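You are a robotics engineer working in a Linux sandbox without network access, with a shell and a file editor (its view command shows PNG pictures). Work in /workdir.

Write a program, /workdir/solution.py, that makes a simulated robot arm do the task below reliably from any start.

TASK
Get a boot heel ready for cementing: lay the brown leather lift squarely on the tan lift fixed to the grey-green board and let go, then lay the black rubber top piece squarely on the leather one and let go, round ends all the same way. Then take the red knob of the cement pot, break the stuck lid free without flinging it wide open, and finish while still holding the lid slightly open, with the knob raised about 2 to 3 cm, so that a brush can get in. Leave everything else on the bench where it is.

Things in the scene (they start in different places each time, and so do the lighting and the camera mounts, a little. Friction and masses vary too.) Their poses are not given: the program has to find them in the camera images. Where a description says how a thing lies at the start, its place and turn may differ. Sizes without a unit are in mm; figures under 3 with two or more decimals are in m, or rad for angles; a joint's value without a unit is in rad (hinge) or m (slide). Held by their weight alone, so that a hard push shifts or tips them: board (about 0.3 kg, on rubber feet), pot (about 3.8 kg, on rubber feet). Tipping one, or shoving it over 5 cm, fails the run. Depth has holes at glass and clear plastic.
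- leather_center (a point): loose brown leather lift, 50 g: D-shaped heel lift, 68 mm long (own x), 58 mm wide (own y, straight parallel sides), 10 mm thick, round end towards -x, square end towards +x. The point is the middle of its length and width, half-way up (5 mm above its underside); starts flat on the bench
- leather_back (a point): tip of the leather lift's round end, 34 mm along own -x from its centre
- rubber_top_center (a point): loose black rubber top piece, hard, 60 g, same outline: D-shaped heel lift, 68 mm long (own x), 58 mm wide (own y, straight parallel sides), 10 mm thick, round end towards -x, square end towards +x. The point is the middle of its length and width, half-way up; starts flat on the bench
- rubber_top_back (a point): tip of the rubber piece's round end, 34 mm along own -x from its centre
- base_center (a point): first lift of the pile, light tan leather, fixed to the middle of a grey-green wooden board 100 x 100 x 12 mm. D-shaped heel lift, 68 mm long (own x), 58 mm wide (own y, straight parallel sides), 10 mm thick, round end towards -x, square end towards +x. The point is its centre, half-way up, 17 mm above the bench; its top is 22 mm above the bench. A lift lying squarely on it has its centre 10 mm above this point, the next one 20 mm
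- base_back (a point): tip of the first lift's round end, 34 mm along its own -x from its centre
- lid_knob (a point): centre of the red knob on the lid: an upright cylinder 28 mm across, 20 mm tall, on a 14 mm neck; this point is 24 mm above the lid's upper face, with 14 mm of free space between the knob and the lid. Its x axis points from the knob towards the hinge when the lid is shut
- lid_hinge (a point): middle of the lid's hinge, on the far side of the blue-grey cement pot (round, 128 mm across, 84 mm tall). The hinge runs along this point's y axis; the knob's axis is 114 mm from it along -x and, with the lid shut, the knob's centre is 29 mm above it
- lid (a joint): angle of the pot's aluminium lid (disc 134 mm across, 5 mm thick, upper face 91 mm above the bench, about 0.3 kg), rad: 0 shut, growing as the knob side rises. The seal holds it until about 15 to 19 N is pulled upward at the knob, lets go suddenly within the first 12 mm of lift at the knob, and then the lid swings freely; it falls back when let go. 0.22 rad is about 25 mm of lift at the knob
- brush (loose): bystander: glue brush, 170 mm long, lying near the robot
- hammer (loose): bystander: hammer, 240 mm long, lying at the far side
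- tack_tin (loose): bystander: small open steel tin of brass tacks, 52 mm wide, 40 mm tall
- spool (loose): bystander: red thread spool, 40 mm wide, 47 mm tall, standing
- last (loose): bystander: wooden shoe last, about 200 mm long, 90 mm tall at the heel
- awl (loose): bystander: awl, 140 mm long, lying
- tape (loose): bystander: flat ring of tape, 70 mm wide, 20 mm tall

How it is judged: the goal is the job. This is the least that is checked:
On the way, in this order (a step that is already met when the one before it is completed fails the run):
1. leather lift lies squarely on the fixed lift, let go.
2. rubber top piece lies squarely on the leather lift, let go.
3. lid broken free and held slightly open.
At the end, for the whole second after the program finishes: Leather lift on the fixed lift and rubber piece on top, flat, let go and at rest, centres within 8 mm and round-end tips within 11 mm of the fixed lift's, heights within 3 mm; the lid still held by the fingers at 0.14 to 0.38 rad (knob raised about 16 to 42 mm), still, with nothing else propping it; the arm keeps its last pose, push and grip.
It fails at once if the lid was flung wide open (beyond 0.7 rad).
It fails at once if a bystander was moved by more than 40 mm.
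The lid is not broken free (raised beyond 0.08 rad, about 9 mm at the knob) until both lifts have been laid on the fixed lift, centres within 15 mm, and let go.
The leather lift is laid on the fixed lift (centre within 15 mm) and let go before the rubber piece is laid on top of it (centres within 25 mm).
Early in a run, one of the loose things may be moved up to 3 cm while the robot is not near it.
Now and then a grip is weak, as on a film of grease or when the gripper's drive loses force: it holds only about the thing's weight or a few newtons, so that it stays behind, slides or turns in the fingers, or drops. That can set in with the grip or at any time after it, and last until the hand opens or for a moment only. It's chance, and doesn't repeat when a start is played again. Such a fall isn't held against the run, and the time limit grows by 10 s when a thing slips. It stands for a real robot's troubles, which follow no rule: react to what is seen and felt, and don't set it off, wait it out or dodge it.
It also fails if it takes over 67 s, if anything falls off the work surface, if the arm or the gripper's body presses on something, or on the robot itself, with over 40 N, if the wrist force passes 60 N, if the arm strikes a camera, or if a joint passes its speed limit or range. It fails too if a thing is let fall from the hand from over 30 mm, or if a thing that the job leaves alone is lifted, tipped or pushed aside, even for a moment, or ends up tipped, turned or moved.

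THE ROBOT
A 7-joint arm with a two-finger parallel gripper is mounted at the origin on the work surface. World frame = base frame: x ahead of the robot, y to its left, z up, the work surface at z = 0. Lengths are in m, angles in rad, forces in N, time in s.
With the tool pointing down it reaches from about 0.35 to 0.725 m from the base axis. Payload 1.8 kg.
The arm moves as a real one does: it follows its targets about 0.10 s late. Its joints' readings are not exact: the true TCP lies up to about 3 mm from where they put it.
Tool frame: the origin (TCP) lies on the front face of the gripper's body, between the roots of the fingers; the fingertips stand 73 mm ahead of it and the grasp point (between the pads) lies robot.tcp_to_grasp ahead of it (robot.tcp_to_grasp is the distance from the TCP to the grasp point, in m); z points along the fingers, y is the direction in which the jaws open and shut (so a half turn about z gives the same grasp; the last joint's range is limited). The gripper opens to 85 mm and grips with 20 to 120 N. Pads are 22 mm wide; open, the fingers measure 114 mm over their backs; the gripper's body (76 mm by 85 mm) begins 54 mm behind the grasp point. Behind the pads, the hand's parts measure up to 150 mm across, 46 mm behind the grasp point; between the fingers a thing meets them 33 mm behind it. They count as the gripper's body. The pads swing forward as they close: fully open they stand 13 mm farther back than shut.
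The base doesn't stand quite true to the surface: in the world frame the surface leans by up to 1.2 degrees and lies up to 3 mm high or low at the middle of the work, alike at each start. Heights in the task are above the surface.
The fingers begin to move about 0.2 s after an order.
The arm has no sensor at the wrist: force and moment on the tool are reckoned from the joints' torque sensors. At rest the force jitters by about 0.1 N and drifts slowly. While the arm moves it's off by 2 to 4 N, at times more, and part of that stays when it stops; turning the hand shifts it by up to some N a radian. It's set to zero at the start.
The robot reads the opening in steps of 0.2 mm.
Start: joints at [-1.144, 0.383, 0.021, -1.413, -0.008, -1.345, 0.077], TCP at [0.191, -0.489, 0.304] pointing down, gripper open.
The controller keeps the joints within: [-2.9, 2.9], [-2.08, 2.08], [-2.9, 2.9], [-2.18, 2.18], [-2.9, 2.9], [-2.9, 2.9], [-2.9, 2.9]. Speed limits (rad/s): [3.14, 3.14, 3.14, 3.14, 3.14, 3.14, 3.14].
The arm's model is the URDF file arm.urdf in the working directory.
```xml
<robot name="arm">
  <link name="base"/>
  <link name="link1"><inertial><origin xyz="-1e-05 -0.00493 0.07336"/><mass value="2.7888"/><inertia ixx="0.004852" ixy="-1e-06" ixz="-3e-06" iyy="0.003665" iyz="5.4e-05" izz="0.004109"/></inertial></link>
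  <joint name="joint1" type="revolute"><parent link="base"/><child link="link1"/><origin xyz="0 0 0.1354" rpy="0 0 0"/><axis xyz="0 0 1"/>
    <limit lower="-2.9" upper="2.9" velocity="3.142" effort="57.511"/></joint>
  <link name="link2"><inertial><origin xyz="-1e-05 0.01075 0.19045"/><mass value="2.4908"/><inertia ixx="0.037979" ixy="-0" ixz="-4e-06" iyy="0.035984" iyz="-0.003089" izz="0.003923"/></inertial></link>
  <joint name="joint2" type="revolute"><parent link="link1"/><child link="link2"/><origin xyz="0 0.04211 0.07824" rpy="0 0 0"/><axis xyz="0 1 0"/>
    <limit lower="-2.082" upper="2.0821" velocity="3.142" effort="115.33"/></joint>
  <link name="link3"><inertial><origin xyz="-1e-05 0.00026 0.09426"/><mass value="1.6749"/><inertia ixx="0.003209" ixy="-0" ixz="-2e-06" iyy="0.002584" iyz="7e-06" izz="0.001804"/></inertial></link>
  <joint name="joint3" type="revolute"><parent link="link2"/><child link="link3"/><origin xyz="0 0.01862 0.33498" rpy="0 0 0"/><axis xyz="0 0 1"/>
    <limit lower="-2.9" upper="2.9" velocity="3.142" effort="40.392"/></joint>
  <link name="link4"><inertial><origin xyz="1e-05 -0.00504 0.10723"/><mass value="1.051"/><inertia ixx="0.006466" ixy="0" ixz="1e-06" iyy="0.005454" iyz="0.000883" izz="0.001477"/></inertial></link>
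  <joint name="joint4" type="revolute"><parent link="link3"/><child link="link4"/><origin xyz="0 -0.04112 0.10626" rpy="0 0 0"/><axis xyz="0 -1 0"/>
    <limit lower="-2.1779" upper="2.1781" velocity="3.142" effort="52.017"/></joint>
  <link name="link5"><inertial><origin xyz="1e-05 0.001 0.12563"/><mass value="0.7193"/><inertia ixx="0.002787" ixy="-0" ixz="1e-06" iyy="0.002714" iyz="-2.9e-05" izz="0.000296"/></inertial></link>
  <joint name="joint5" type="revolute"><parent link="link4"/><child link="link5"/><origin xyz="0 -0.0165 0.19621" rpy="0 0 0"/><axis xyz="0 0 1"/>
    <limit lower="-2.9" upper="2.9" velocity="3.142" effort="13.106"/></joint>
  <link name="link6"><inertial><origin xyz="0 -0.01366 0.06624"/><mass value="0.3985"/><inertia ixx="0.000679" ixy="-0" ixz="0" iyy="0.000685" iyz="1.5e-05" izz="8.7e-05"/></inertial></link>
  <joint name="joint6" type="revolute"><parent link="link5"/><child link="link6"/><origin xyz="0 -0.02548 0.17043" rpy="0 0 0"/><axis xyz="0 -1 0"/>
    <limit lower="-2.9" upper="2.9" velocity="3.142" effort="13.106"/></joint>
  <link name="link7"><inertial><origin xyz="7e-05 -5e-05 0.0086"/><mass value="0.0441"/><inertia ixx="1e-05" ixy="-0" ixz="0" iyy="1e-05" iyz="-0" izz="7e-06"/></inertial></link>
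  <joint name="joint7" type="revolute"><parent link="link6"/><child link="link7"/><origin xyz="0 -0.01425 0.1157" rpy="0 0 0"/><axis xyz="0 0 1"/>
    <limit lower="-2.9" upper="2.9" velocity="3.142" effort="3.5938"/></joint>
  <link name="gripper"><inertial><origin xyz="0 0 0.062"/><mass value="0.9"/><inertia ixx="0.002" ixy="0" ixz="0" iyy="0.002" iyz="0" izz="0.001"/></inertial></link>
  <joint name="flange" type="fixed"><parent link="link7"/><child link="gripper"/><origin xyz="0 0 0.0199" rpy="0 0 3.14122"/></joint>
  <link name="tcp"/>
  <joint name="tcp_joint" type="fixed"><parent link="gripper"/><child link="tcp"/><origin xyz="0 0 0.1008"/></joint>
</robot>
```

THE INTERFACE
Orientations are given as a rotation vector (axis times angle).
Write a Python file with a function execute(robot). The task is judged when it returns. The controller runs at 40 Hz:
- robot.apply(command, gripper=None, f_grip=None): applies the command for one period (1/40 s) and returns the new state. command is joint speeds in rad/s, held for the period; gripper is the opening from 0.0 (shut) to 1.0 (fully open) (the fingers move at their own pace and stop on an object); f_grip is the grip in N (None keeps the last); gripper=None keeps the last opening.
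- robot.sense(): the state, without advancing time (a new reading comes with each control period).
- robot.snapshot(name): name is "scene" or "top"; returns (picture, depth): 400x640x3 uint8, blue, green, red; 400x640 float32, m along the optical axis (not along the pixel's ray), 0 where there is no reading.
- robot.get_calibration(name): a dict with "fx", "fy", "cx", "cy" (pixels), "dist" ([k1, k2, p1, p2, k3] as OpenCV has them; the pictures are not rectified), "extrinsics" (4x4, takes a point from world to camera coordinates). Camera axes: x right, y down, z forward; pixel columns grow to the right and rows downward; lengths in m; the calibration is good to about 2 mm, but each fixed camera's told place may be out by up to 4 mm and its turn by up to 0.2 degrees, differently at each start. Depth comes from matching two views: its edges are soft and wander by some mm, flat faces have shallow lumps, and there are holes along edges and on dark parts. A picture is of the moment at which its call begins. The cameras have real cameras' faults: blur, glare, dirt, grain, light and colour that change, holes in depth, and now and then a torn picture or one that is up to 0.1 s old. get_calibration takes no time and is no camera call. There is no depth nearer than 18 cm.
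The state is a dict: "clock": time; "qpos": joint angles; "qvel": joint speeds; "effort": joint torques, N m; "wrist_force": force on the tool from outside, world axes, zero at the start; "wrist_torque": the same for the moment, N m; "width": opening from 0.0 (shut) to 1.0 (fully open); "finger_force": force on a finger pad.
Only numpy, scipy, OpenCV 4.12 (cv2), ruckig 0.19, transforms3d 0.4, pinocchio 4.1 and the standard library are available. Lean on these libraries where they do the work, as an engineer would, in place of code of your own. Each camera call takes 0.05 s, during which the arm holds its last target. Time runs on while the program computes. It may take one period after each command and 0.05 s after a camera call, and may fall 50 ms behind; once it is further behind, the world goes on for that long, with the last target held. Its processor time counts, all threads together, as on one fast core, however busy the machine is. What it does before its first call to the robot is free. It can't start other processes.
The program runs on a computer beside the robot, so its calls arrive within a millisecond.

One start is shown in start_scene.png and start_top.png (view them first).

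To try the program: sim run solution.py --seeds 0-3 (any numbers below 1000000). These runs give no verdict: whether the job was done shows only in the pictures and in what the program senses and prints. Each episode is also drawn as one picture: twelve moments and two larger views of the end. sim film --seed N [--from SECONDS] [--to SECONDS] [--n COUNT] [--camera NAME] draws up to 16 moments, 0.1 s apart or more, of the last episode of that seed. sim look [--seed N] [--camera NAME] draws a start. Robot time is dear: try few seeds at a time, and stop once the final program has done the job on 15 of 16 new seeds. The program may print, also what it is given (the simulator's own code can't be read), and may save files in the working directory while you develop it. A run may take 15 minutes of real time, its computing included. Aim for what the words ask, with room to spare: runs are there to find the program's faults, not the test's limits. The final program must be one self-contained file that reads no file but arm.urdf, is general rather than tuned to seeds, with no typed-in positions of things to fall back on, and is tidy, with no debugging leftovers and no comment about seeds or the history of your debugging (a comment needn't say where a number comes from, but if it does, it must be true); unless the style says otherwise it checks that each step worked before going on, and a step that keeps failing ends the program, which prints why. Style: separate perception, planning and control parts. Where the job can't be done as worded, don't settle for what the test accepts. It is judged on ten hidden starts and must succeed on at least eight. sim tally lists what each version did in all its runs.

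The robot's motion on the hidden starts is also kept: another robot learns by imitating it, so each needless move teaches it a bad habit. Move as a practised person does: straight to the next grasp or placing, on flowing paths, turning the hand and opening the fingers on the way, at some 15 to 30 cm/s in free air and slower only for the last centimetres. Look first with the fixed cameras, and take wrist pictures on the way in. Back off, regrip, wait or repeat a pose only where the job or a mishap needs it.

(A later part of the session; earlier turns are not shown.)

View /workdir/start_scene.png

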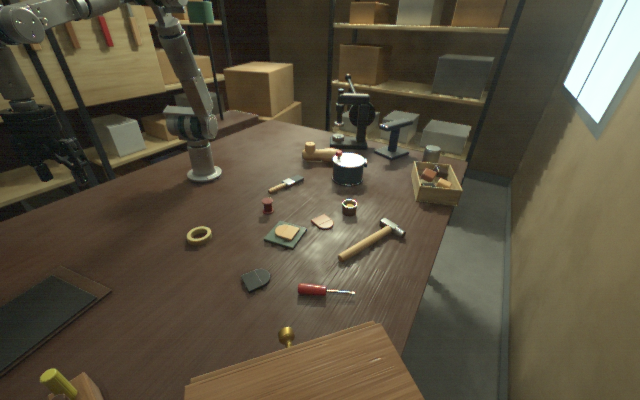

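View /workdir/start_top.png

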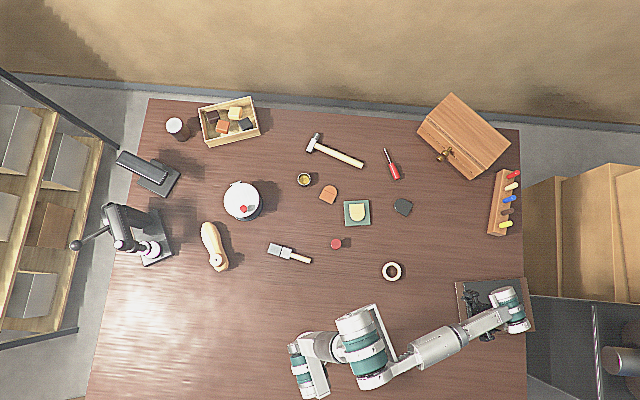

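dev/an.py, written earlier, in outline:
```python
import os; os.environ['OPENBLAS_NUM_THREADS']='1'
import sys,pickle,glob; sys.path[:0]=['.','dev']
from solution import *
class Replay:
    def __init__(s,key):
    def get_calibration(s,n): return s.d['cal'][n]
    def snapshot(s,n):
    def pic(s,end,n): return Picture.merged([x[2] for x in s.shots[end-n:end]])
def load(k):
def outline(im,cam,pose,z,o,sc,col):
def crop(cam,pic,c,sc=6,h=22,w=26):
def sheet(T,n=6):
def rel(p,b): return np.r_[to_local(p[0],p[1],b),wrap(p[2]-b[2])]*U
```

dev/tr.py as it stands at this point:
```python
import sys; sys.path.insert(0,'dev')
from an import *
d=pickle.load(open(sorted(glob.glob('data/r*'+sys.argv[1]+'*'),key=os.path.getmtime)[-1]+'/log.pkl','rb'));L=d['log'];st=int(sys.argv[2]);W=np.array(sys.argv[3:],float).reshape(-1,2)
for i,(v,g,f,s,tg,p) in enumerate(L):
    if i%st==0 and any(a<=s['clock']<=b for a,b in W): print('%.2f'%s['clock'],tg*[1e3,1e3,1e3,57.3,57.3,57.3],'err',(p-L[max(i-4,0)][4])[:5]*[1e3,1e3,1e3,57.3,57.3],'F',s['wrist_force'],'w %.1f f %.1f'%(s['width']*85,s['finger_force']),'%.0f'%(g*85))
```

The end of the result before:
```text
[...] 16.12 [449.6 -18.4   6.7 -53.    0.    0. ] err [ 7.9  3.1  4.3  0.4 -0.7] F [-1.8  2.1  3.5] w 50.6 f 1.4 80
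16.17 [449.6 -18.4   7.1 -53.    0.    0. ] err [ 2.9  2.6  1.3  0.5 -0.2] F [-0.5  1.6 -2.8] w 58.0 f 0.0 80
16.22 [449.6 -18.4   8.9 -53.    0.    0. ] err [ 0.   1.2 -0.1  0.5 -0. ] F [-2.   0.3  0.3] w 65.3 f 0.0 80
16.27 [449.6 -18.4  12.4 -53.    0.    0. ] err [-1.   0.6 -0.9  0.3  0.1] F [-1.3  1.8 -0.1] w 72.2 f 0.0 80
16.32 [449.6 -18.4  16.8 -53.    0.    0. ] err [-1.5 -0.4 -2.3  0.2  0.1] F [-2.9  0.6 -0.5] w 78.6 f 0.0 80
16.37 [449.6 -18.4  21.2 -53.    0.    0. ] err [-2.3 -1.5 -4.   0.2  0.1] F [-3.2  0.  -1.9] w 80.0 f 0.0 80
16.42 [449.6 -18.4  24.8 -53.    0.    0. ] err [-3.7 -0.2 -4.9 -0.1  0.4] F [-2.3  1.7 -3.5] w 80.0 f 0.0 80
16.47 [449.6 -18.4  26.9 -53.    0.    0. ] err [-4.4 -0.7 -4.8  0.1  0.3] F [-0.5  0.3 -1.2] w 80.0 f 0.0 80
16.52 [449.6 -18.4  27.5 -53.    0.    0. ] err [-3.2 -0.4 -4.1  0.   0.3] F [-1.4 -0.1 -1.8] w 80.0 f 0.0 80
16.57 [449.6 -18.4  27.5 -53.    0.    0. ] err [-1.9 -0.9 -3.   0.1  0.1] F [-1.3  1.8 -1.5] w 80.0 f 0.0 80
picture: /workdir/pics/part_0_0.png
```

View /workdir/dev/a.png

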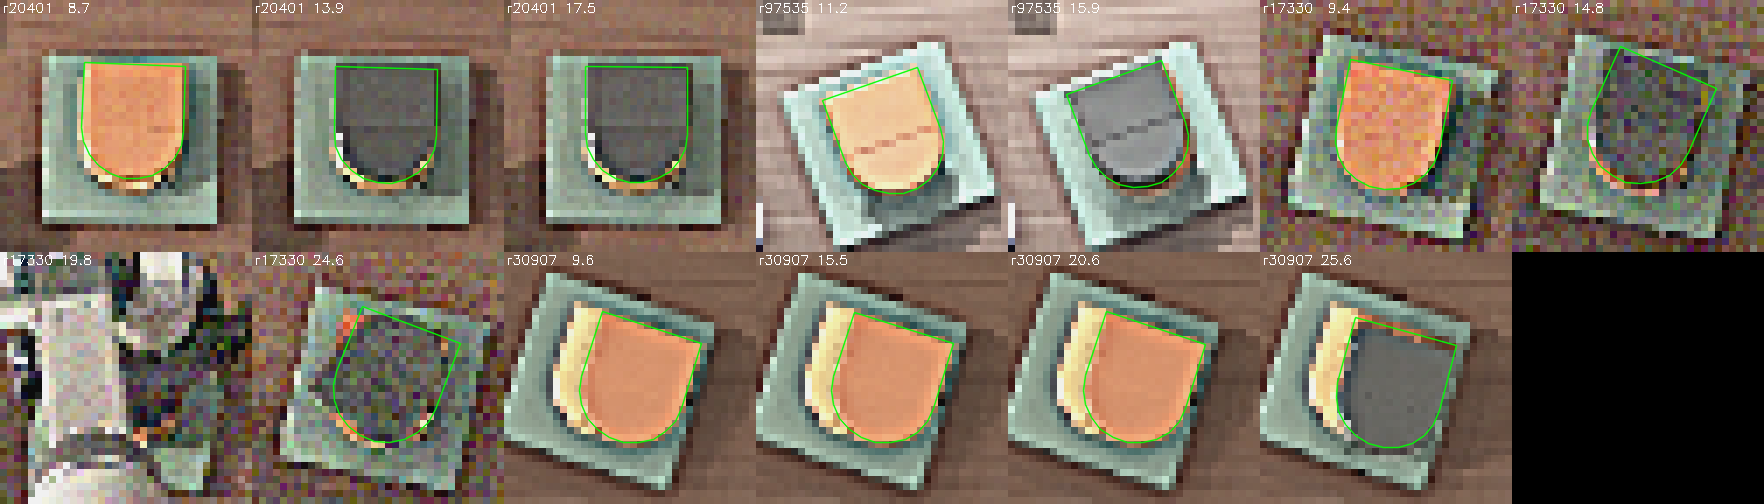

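```bash
cd /workdir; cat > dev/t10.py <<'E'
import sys; sys.path.insert(0,'dev')
from an import *
T=[]
for k in ['data/old/'+os.path.basename(x) for x in glob.glob('data/old/r*')]+latest(4):
    r,e=load(k);print(k)
    for i,(n,s,f) in enumerate(r.shots):
        if 1.2<s['clock']<7 and r.shots[i-1][1]['clock']<s['clock']-.06:
            pic=Picture.merged([f]);p=Patch(e.cameras[n],pic,(*e.base[:2],.012),.09);o=[rel(p.fit(base_model(),e.base,rounds=20).pose,e.base)]
            P=e.pieces[1];o.append(rel(Patch(e.cameras[n],pic,(*P.pose[:2],.01),.075).fit(lift_model(0),P.seen[n].pose,rounds=30).pose,P.seen[n].pose))
            print('   ',n,'%.1f'%s['clock'],*o)
    if 'old' not in k:
      for name,i,a,res in r.d['ev']:
        if name=='search':
            p=res[1][0]
            for n in('top','scene'):
                fr=[x[2] for x in r.shots[i-12:i] if x[0]==n and x[1]['clock']>r.shots[i-1][1]['clock']-.65]
                im,o=crop(e.cameras[n],Picture.merged(fr),(*p['pose'][:2],.01),7,20,20);outline(im,e.cameras[n],p['pose'],p['bottom']+.01,o,7,(0,255,0));T.append(im)
sheet(T,6)
E
python3 dev/t10.py; sim film --seed 0 --from 0.5 --to 4.25 --n 16 --camera top
```

View /workdir/dev/a.png

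```text
data/old/r97535_11002
    scene 2.7 [ 0.1  0.1 -0. ] [-0.2  1.4 -0.3]
    top 3.8 [-0.3  0.1  0.3] [-0.1  0.4  1.1]
    scene 5.2 [ 0.   0.1 -0. ] [-2.8 -7.3 11.9]
    scene 5.4 [ 0.1  0.1 -0. ] [0.4 2.1 0.7]
    top 6.5 [-1.   0.2  0.7] [-0.1  0.1  0.5]
data/old/r30907_11006
    scene 2.9 [ 0.1 -0.3 -0.4] [ 0.8  1.2 -0.7]
    top 4.1 [ 0.1 -0.2 -0.3] [-11.6  -7.4   7.7]
    scene 6.7 [ 0.7  2.3 -0.8] [-17.4 -11.2  35.4]
data/old/r17330_11003
    scene 2.7 [ 0.5 -0.5  0. ] [  4.1 -28.7   1.3]
    top 3.9 [ 0.1 -0.2  0.2] [ -0.4 -24.3   1.9]
    scene 5.8 [-1.5  0.9  0.9] [  4.4 -28.8   1.5]
    scene 6.8 [-3.7  3.7  1.5] [  4.3 -28.9   1.5]
data/r20401_25334
    scene 2.2 [-0.   0.1  0.1] [-0.1 -0.1  0.1]
    top 3.6 [ 0.1 -0.1 -0.1] [-0.7  1.1 -1.7]
data/r97535_25330
    scene 2.7 [ 0.1  0.1 -0. ] [-0.7  2.2  0.5]
    top 4.2 [-0.4  0.1  0.3] [-0.   0.2  0.3]
    scene 5.3 [ 0.   0.1 -0.1] [-2.  -3.4  2.5]
    scene 5.5 [ 0.   0.1 -0. ] [-0.9 -1.3  5.3]
    top 6.8 [-0.4  0.1  0.2] [-0.1  0.2  0.5]
data/r17330_25333
    scene 2.7 [ 0.6 -0.  -0. ] [  4.2 -28.8   1.4]
    top 4.3 [ 0.2 -0.1 -0. ] [ -0.5 -24.7   2.1]
data/r30907_25329
    scene 2.9 [ 0.2  0.  -0.2] [ 0.   1.3 -2.1]
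    top 4.5 [ 0.1 -0.1 -0.2] [-6.8 -6.7  4.8]
picture: /workdir/pics/part_1_0.png
```

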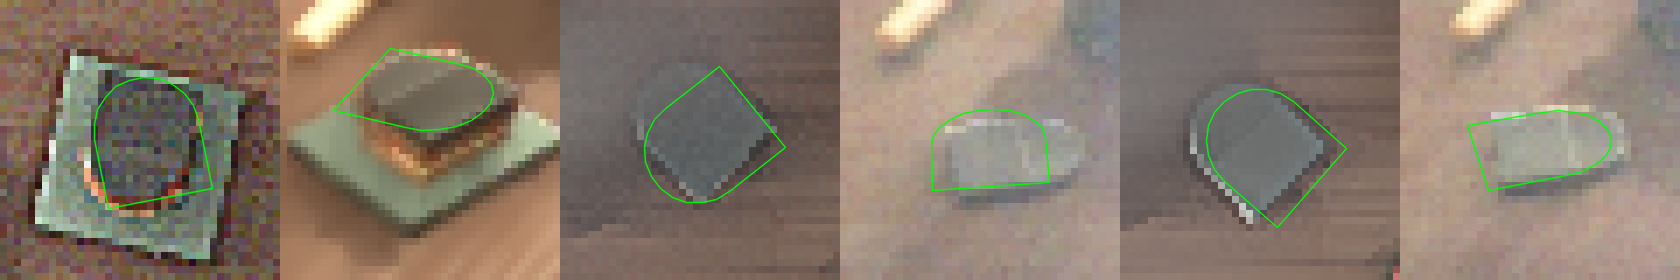

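```bash
cd /workdir; python3 dev/tr.py 30907 2 5.8 7.9; sim film --seed 0 --from 4.6 --to 9.1 --n 16 --camera top; ls pics
```

```text
5.81 [ 580.7 -167.2   55.    35.2    0.     0. ] err [-1.5  3.9  0.6  2.  -0. ] F [-6.  -1.7 -2.3] w 55.7 f 42.4 0
5.86 [ 581.9 -172.9   55.    29.4    0.     0. ] err [-1.4  4.2  0.5  2.  -0. ] F [-4.2 -3.5 -0.8] w 55.7 f 42.4 0
5.91 [ 583.2 -178.5   55.    23.7    0.     0. ] err [-1.4  4.3  0.5  2.  -0. ] F [-5.6 -3.  -0.8] w 55.7 f 42.4 0
5.96 [ 584.4 -184.2   55.    18.     0.     0. ] err [-1.4  4.2  0.5  2.  -0. ] F [-5.8 -3.9  0.1] w 55.7 f 42.4 0
6.01 [ 585.6 -189.8   55.    12.3    0.     0. ] err [-1.4  4.2  0.5  2.  -0. ] F [-5.5 -1.1 -2.8] w 55.7 f 42.4 0
6.06 [ 586.9 -195.5   55.     6.5    0.     0. ] err [-1.3  4.4  0.5  2.  -0. ] F [-4.4 -0.9 -2.2] w 55.7 f 42.4 0
6.11 [ 588.1 -201.2   55.     0.8    0.     0. ] err [-1.3  4.4  0.5  2.  -0. ] F [-5.7 -0.9 -1.1] w 55.7 f 42.4 0
6.16 [ 589.3 -206.6   55.    -4.7    0.     0. ] err [-1.3  4.3  0.5  2.  -0. ] F [-6.3  0.1 -2.4] w 55.7 f 42.4 0
6.21 [ 590.4 -211.5   55.    -9.7    0.     0. ] err [-1.3  4.3  0.5  2.1 -0. ] F [-4.5 -1.9 -1.9] w 55.7 f 42.4 0
6.26 [ 591.3 -215.6   55.   -13.8    0.     0. ] err [-1.3  4.2  0.5  2.1 -0. ] F [-4.5 -0.4 -2.7] w 55.7 f 42.4 0
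6.31 [ 591.9 -218.4   54.4  -16.7    0.     0. ] err [-1.3  3.9  0.5  2.  -0. ] F [-5.1  0.5 -0.8] w 55.7 f 42.4 0
6.36 [ 592.3 -220.1   52.3  -18.4    0.     0. ] err [-1.2  3.3  0.4  1.8 -0.1] F [-4.  -1.2 -0.6] w 55.7 f 42.4 0
6.41 [ 592.5 -220.9   48.3  -19.2    0.     0. ] err [-0.7  2.4  0.6  1.5 -0.2] F [-3.6 -1.1 -0.9] w 55.7 f 42.4 0
6.46 [ 592.5 -221.1   42.8  -19.4    0.     0. ] err [-0.5  1.8  1.2  1.  -0.2] F [-4.8  0.5  0.1] w 55.7 f 42.4 0
6.51 [ 592.5 -221.1   36.9  -19.4    0.     0. ] err [-0.7  1.6  2.2  0.4 -0.1] F [-4.9 -0.3 -0.6] w 55.7 f 42.4 0
6.56 [ 592.5 -221.1   31.4  -19.4    0.     0. ] err [-0.3  1.6  3.7  0.  -0. ] F [-5.  -0.  -1.2] w 55.7 f 42.4 0
6.61 [ 592.5 -221.1   27.   -19.4    0.     0. ] err [ 1.1  1.   4.8 -0.1 -0.2] F [-4.2 -0.1 -1.1] w 55.7 f 42.4 0
6.66 [ 592.5 -221.1   24.7  -19.4    0.     0. ] err [ 2.4  0.3  4.6 -0.2 -0.4] F [-2.5  1.5 -0.9] w 55.7 f 42.4 0
6.71 [ 592.5 -221.1   23.3  -19.4    0.     0. ] err [ 1.8  0.3  3.7 -0.2 -0.3] F [-2.6  1.2 -1.9] w 55.7 f 42.4 0
6.76 [ 592.5 -221.1   22.1  -19.4    0.     0. ] err [ 0.7  0.7  2.3 -0.2 -0.1] F [-5.5  0.6 -1.6] w 55.7 f 42.4 0
6.81 [ 592.5 -221.1   20.8  -19.4    0.     0. ] err [-0.2  0.5  1.4 -0.2  0.1] F [-5.4  0.3 -1.5] w 55.7 f 42.4 0
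6.86 [ 592.5 -221.1   19.6  -19.4    0.     0. ] err [-0.6  0.2  1.1 -0.2  0.1] F [-4.6  1.  -1.6] w 55.7 f 42.4 0
6.91 [ 592.5 -221.1   18.3  -19.4    0.     0. ] err [-0.5 -0.1  0.9 -0.1  0.1] F [-4.4  1.1  0.4] w 55.7 f 42.4 0
6.96 [ 592.5 -221.1   17.1  -19.4    0.     0. ] err [-0.4 -0.1  0.8 -0.1  0.1] F [-5.  -0.3 -0.3] w 55.7 f 42.4 0
7.01 [ 592.5 -221.1   15.8  -19.4    0.     0. ] err [-0.4 -0.   0.7 -0.1  0.1] F [-5.4  0.9  5.1] w 55.7 f 44.2 0
7.06 [ 592.5 -221.1   15.3  -19.4    0.     0. ] err [-0.3 -0.   1.4 -0.1  0. ] F [-7.1  1.8  7.2] w 55.7 f 44.2 80
7.11 [ 592.5 -221.1   15.3  -19.4    0.     0. ] err [-0.3 -0.1  2.6 -0.   0. ] F [-8.4  2.1  9.2] w 55.7 f 44.2 80
7.16 [ 592.5 -221.1   15.3  -19.4    0.     0. ] err [-0.3 -0.1  3.1  0.   0. ] F [-8.5  2.3 10.1] w 55.7 f 44.3 80
7.21 [ 592.5 -221.1   15.3  -19.4    0.     0. ] err [-0.3 -0.1  3.   0.   0. ] F [-8.5  2.9 10.2] w 55.7 f 44.4 80
7.26 [ 592.5 -221.1   15.3  -19.4    0.     0. ] err [-0.3 -0.1  3.   0.   0. ] F [-5.   1.1  3.7] w 58.0 f 2.3 80
7.31 [ 592.5 -221.1   15.3  -19.4    0.     0. ] err [ 1.   1.6  1.6 -0.1 -0.1] F [-2.9  0.  -0.9] w 64.9 f 0.2 80
7.36 [ 592.5 -221.1   15.3  -19.4    0.     0. ] err [ 1.1  2.1  0.7  0.1 -0.1] F [-4.7 -1.7 -1. ] w 72.0 f 0.0 80
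7.41 [ 592.5 -221.1   15.8  -19.4    0.     0. ] err [ 0.7  1.7  0.2  0.3 -0. ] F [-3.2  0.1 -1.2] w 78.4 f 0.0 80
7.46 [ 592.5 -221.1   17.6  -19.4    0.     0. ] err [ 1.   3.4 -0.4  0.1  0. ] F [-3.4 -1.1 -2.2] w 80.0 f 0.0 80
7.51 [ 592.5 -221.1   21.6  -19.4    0.     0. ] err [ 0.5  1.6 -0.5  0.3  0. ] F [-2.3  1.2 -0.4] w 80.0 f 0.0 80
7.56 [ 592.4 -221.    28.2  -19.5    0.     0. ] err [ 0.8  1.7 -2.5  0.1 -0. ] F [-1.5  1.3 -0.6] w 80.0 f 0.0 80
7.61 [ 591.9 -220.2   36.9  -19.9    0.     0. ] err [-1.7  1.  -6.1  0.1  0.3] F [-3.6  0.7 -3.1] w 80.0 f 0.0 80
7.66 [ 590.2 -218.    46.8  -20.9    0.     0. ] err [-5.1  1.  -8.6 -0.1  0.9] F [-3.8  0.3 -3.4] w 80.0 f 0.0 80
7.71 [ 587.1 -213.6   57.   -22.9    0.     0. ] err [-5.8 -2.5 -9.1 -0.   0.8] F [-4.3 -0.8 -3.2] w 80.0 f 0.0 80
7.76 [ 582.2 -206.8   66.5  -26.     0.     0. ] err [-2.3 -3.4 -8.6 -0.   0.2] F [-3.3 -0.1 -2. ] w 80.0 f 0.0 80
7.81 [ 575.8 -197.9   74.6  -30.1    0.     0. ] err [-0.7 -4.9 -7.4  0.3  0.1] F [-0.8 -1.9 -1.7] w 80.0 f 0.0 80
7.86 [ 568.2 -187.5   80.4  -34.9    0.     0. ] err [ 2.2 -7.6 -5.8  1.  -0.3] F [-1.2 -2.2  0.4] w 80.0 f 0.0 80
picture: /workdir/pics/part_2_0.png
film_13_1.png
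film_16_0.png
film_16_1.png
film_16_2.png
film_20_0.png
film_20_1.png
film_20_2.png
film_20_3.png
part_0_0.png
part_1_0.png
part_2_0.png
```

View /workdir/pics/part_2_0.png

```bash
cd /workdir; cat > dev/t11.py <<'E'
import sys; sys.path.insert(0,'dev')
from an import *
for k in glob.glob('data/old/r30907*')+latest(4):
    r,e=load(k);print(k);ref={}
    for i,(n,s,f) in enumerate(r.shots):
        g=np.float32(f[0].mean(2))[slice(60,170) if n=='top' else slice(0,150),slice(100,540) if n=='top' else slice(330,640)]
        ref.setdefault(n,g)
        if r.shots[i-1][1]['clock']<s['clock']-.06 or r.shots[i-1][0]!=n: print('  ',n,'%.1f'%s['clock'],np.round(cv2.phaseCorrelate(ref[n],g)[0],2).tolist(),end=';')
    print()
E
python3 dev/t11.py
```

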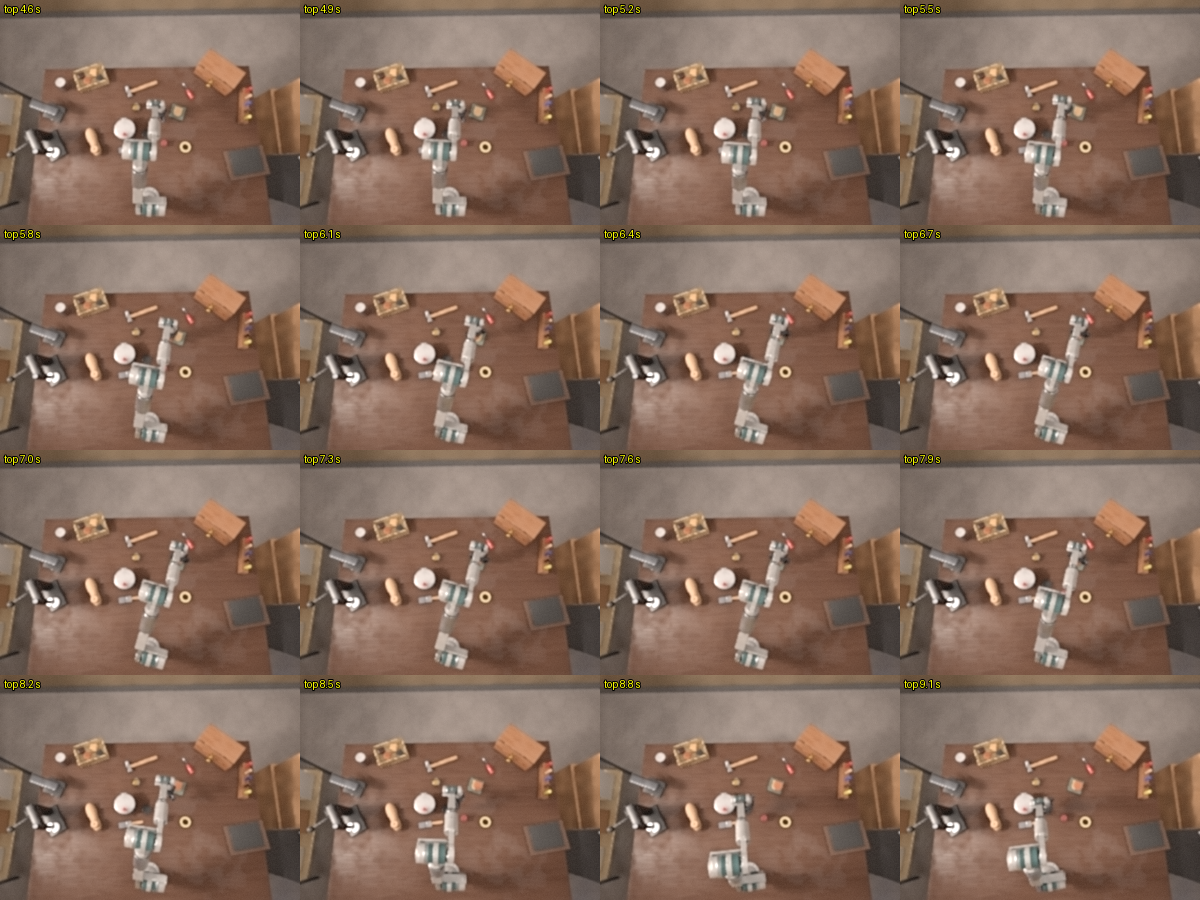

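```text
data/old/r30907_11006
   scene 0.1 [0.0, 0.0];   scene 2.9 [0.0, -0.01];   top 4.1 [0.04, -0.01];   scene 6.7 [0.0, -0.04];   scene 7.7 [-0.02, -0.02];   top 9.3 [-0.0, -0.01];   scene 9.5 [0.01, 0.04];   scene 11.2 [0.03, -0.02];   top 11.9 [-0.01, 0.0];   scene 14.6 [0.04, -0.03];   scene 15.5 [0.03, -0.04];   top 17.1 [0.01, -0.01];   scene 17.3 [-0.01, 0.03];   top 19.7 [0.07, -0.02];   scene 21.0 [0.02, -0.01];   scene 22.0 [0.02, 0.01];   top 23.6 [0.0, -0.01];   scene 23.9 [0.05, -0.01];   top 26.3 [0.05, -0.02];   scene 27.4 [0.01, -0.05];   scene 28.4 [-0.04, 0.01];   top 30.0 [0.01, -0.02];   scene 30.1 [0.01, -0.04];   top 32.5 [0.05, -0.01];   scene 33.9 [0.03, -0.04];   scene 34.9 [0.03, 0.04];   top 36.5 [0.01, -0.02];   scene 36.6 [-0.03, 0.03];   top 39.0 [0.01, -0.02];   scene 40.5 [0.02, -0.02];   scene 41.5 [0.02, -0.0];   top 43.0 [0.01, -0.0];   scene 43.2 [0.05, 0.02];   scene 44.9 [0.02, 0.05];   top 45.0 [0.04, -0.01];
data/r20401_25334
   scene 0.1 [-0.0, -0.0];   scene 2.2 [0.02, -0.0];   top 3.6 [-0.0, 0.0];   scene 7.8 [0.03, -0.01];   top 8.6 [-0.01, -0.02];   top 13.8 [-0.05, 0.01];   scene 15.2 [0.06, -0.06];   scene 15.8 [0.07, -0.06];   top 17.4 [-0.05, 0.01];   scene 18.8 [0.09, -0.05];   scene 19.9 [0.1, -0.05];   top 20.0 [-0.05, -0.0];
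data/r97535_25330
   scene 0.1 [0.0, 0.0];   scene 2.7 [0.01, 0.0];   top 4.2 [-0.0, -0.02];   scene 5.3 [0.03, -0.02];   scene 5.5 [0.02, 0.01];   top 6.8 [0.02, -0.01];   scene 10.3 [0.01, -0.01];   top 11.1 [-0.0, 0.01];   top 15.8 [-0.0, -0.0];   scene 17.1 [-0.01, -0.04];   scene 18.3 [-0.01, -0.07];   top 18.4 [-0.03, -0.0];
data/r17330_25333
   scene 0.3 [0.0, 0.0];   scene 2.7 [-0.0, 0.0];   top 4.3 [0.01, -0.02];   scene 7.8 [0.0, -0.0];   scene 8.0 [0.01, 0.01];   top 9.3 [0.0, -0.01];   top 14.7 [-0.01, 0.0];   top 16.2 [0.02, -0.02];   scene 16.5 [0.0, 0.0];   top 19.7 [0.03, -0.01];   top 24.5 [0.01, -0.06];   scene 25.9 [0.03, -0.03];   scene 27.0 [0.04, -0.02];   top 27.1 [-0.01, -0.03];
data/r30907_25329
   scene 0.1 [0.0, 0.0];   scene 2.9 [0.02, 0.01];   top 4.5 [0.02, -0.01];   scene 8.7 [0.04, 0.0];   top 9.5 [0.01, -0.01];   scene 11.2 [0.05, 0.01];   scene 11.4 [0.0, -0.01];   top 13.0 [0.01, -0.01];   scene 13.2 [-0.0, -0.03];   top 15.4 [0.01, -0.02];   scene 16.0 [0.03, -0.03];   top 18.0 [0.0, -0.01];   scene 18.3 [0.03, -0.02];   scene 19.6 [-0.0, -0.04];   top 20.5 [0.02, -0.02];   top 25.5 [0.06, 0.0];   scene 26.9 [0.01, -0.01];   scene 28.0 [0.03, 0.03];   top 28.2 [0.02, -0.0];
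```

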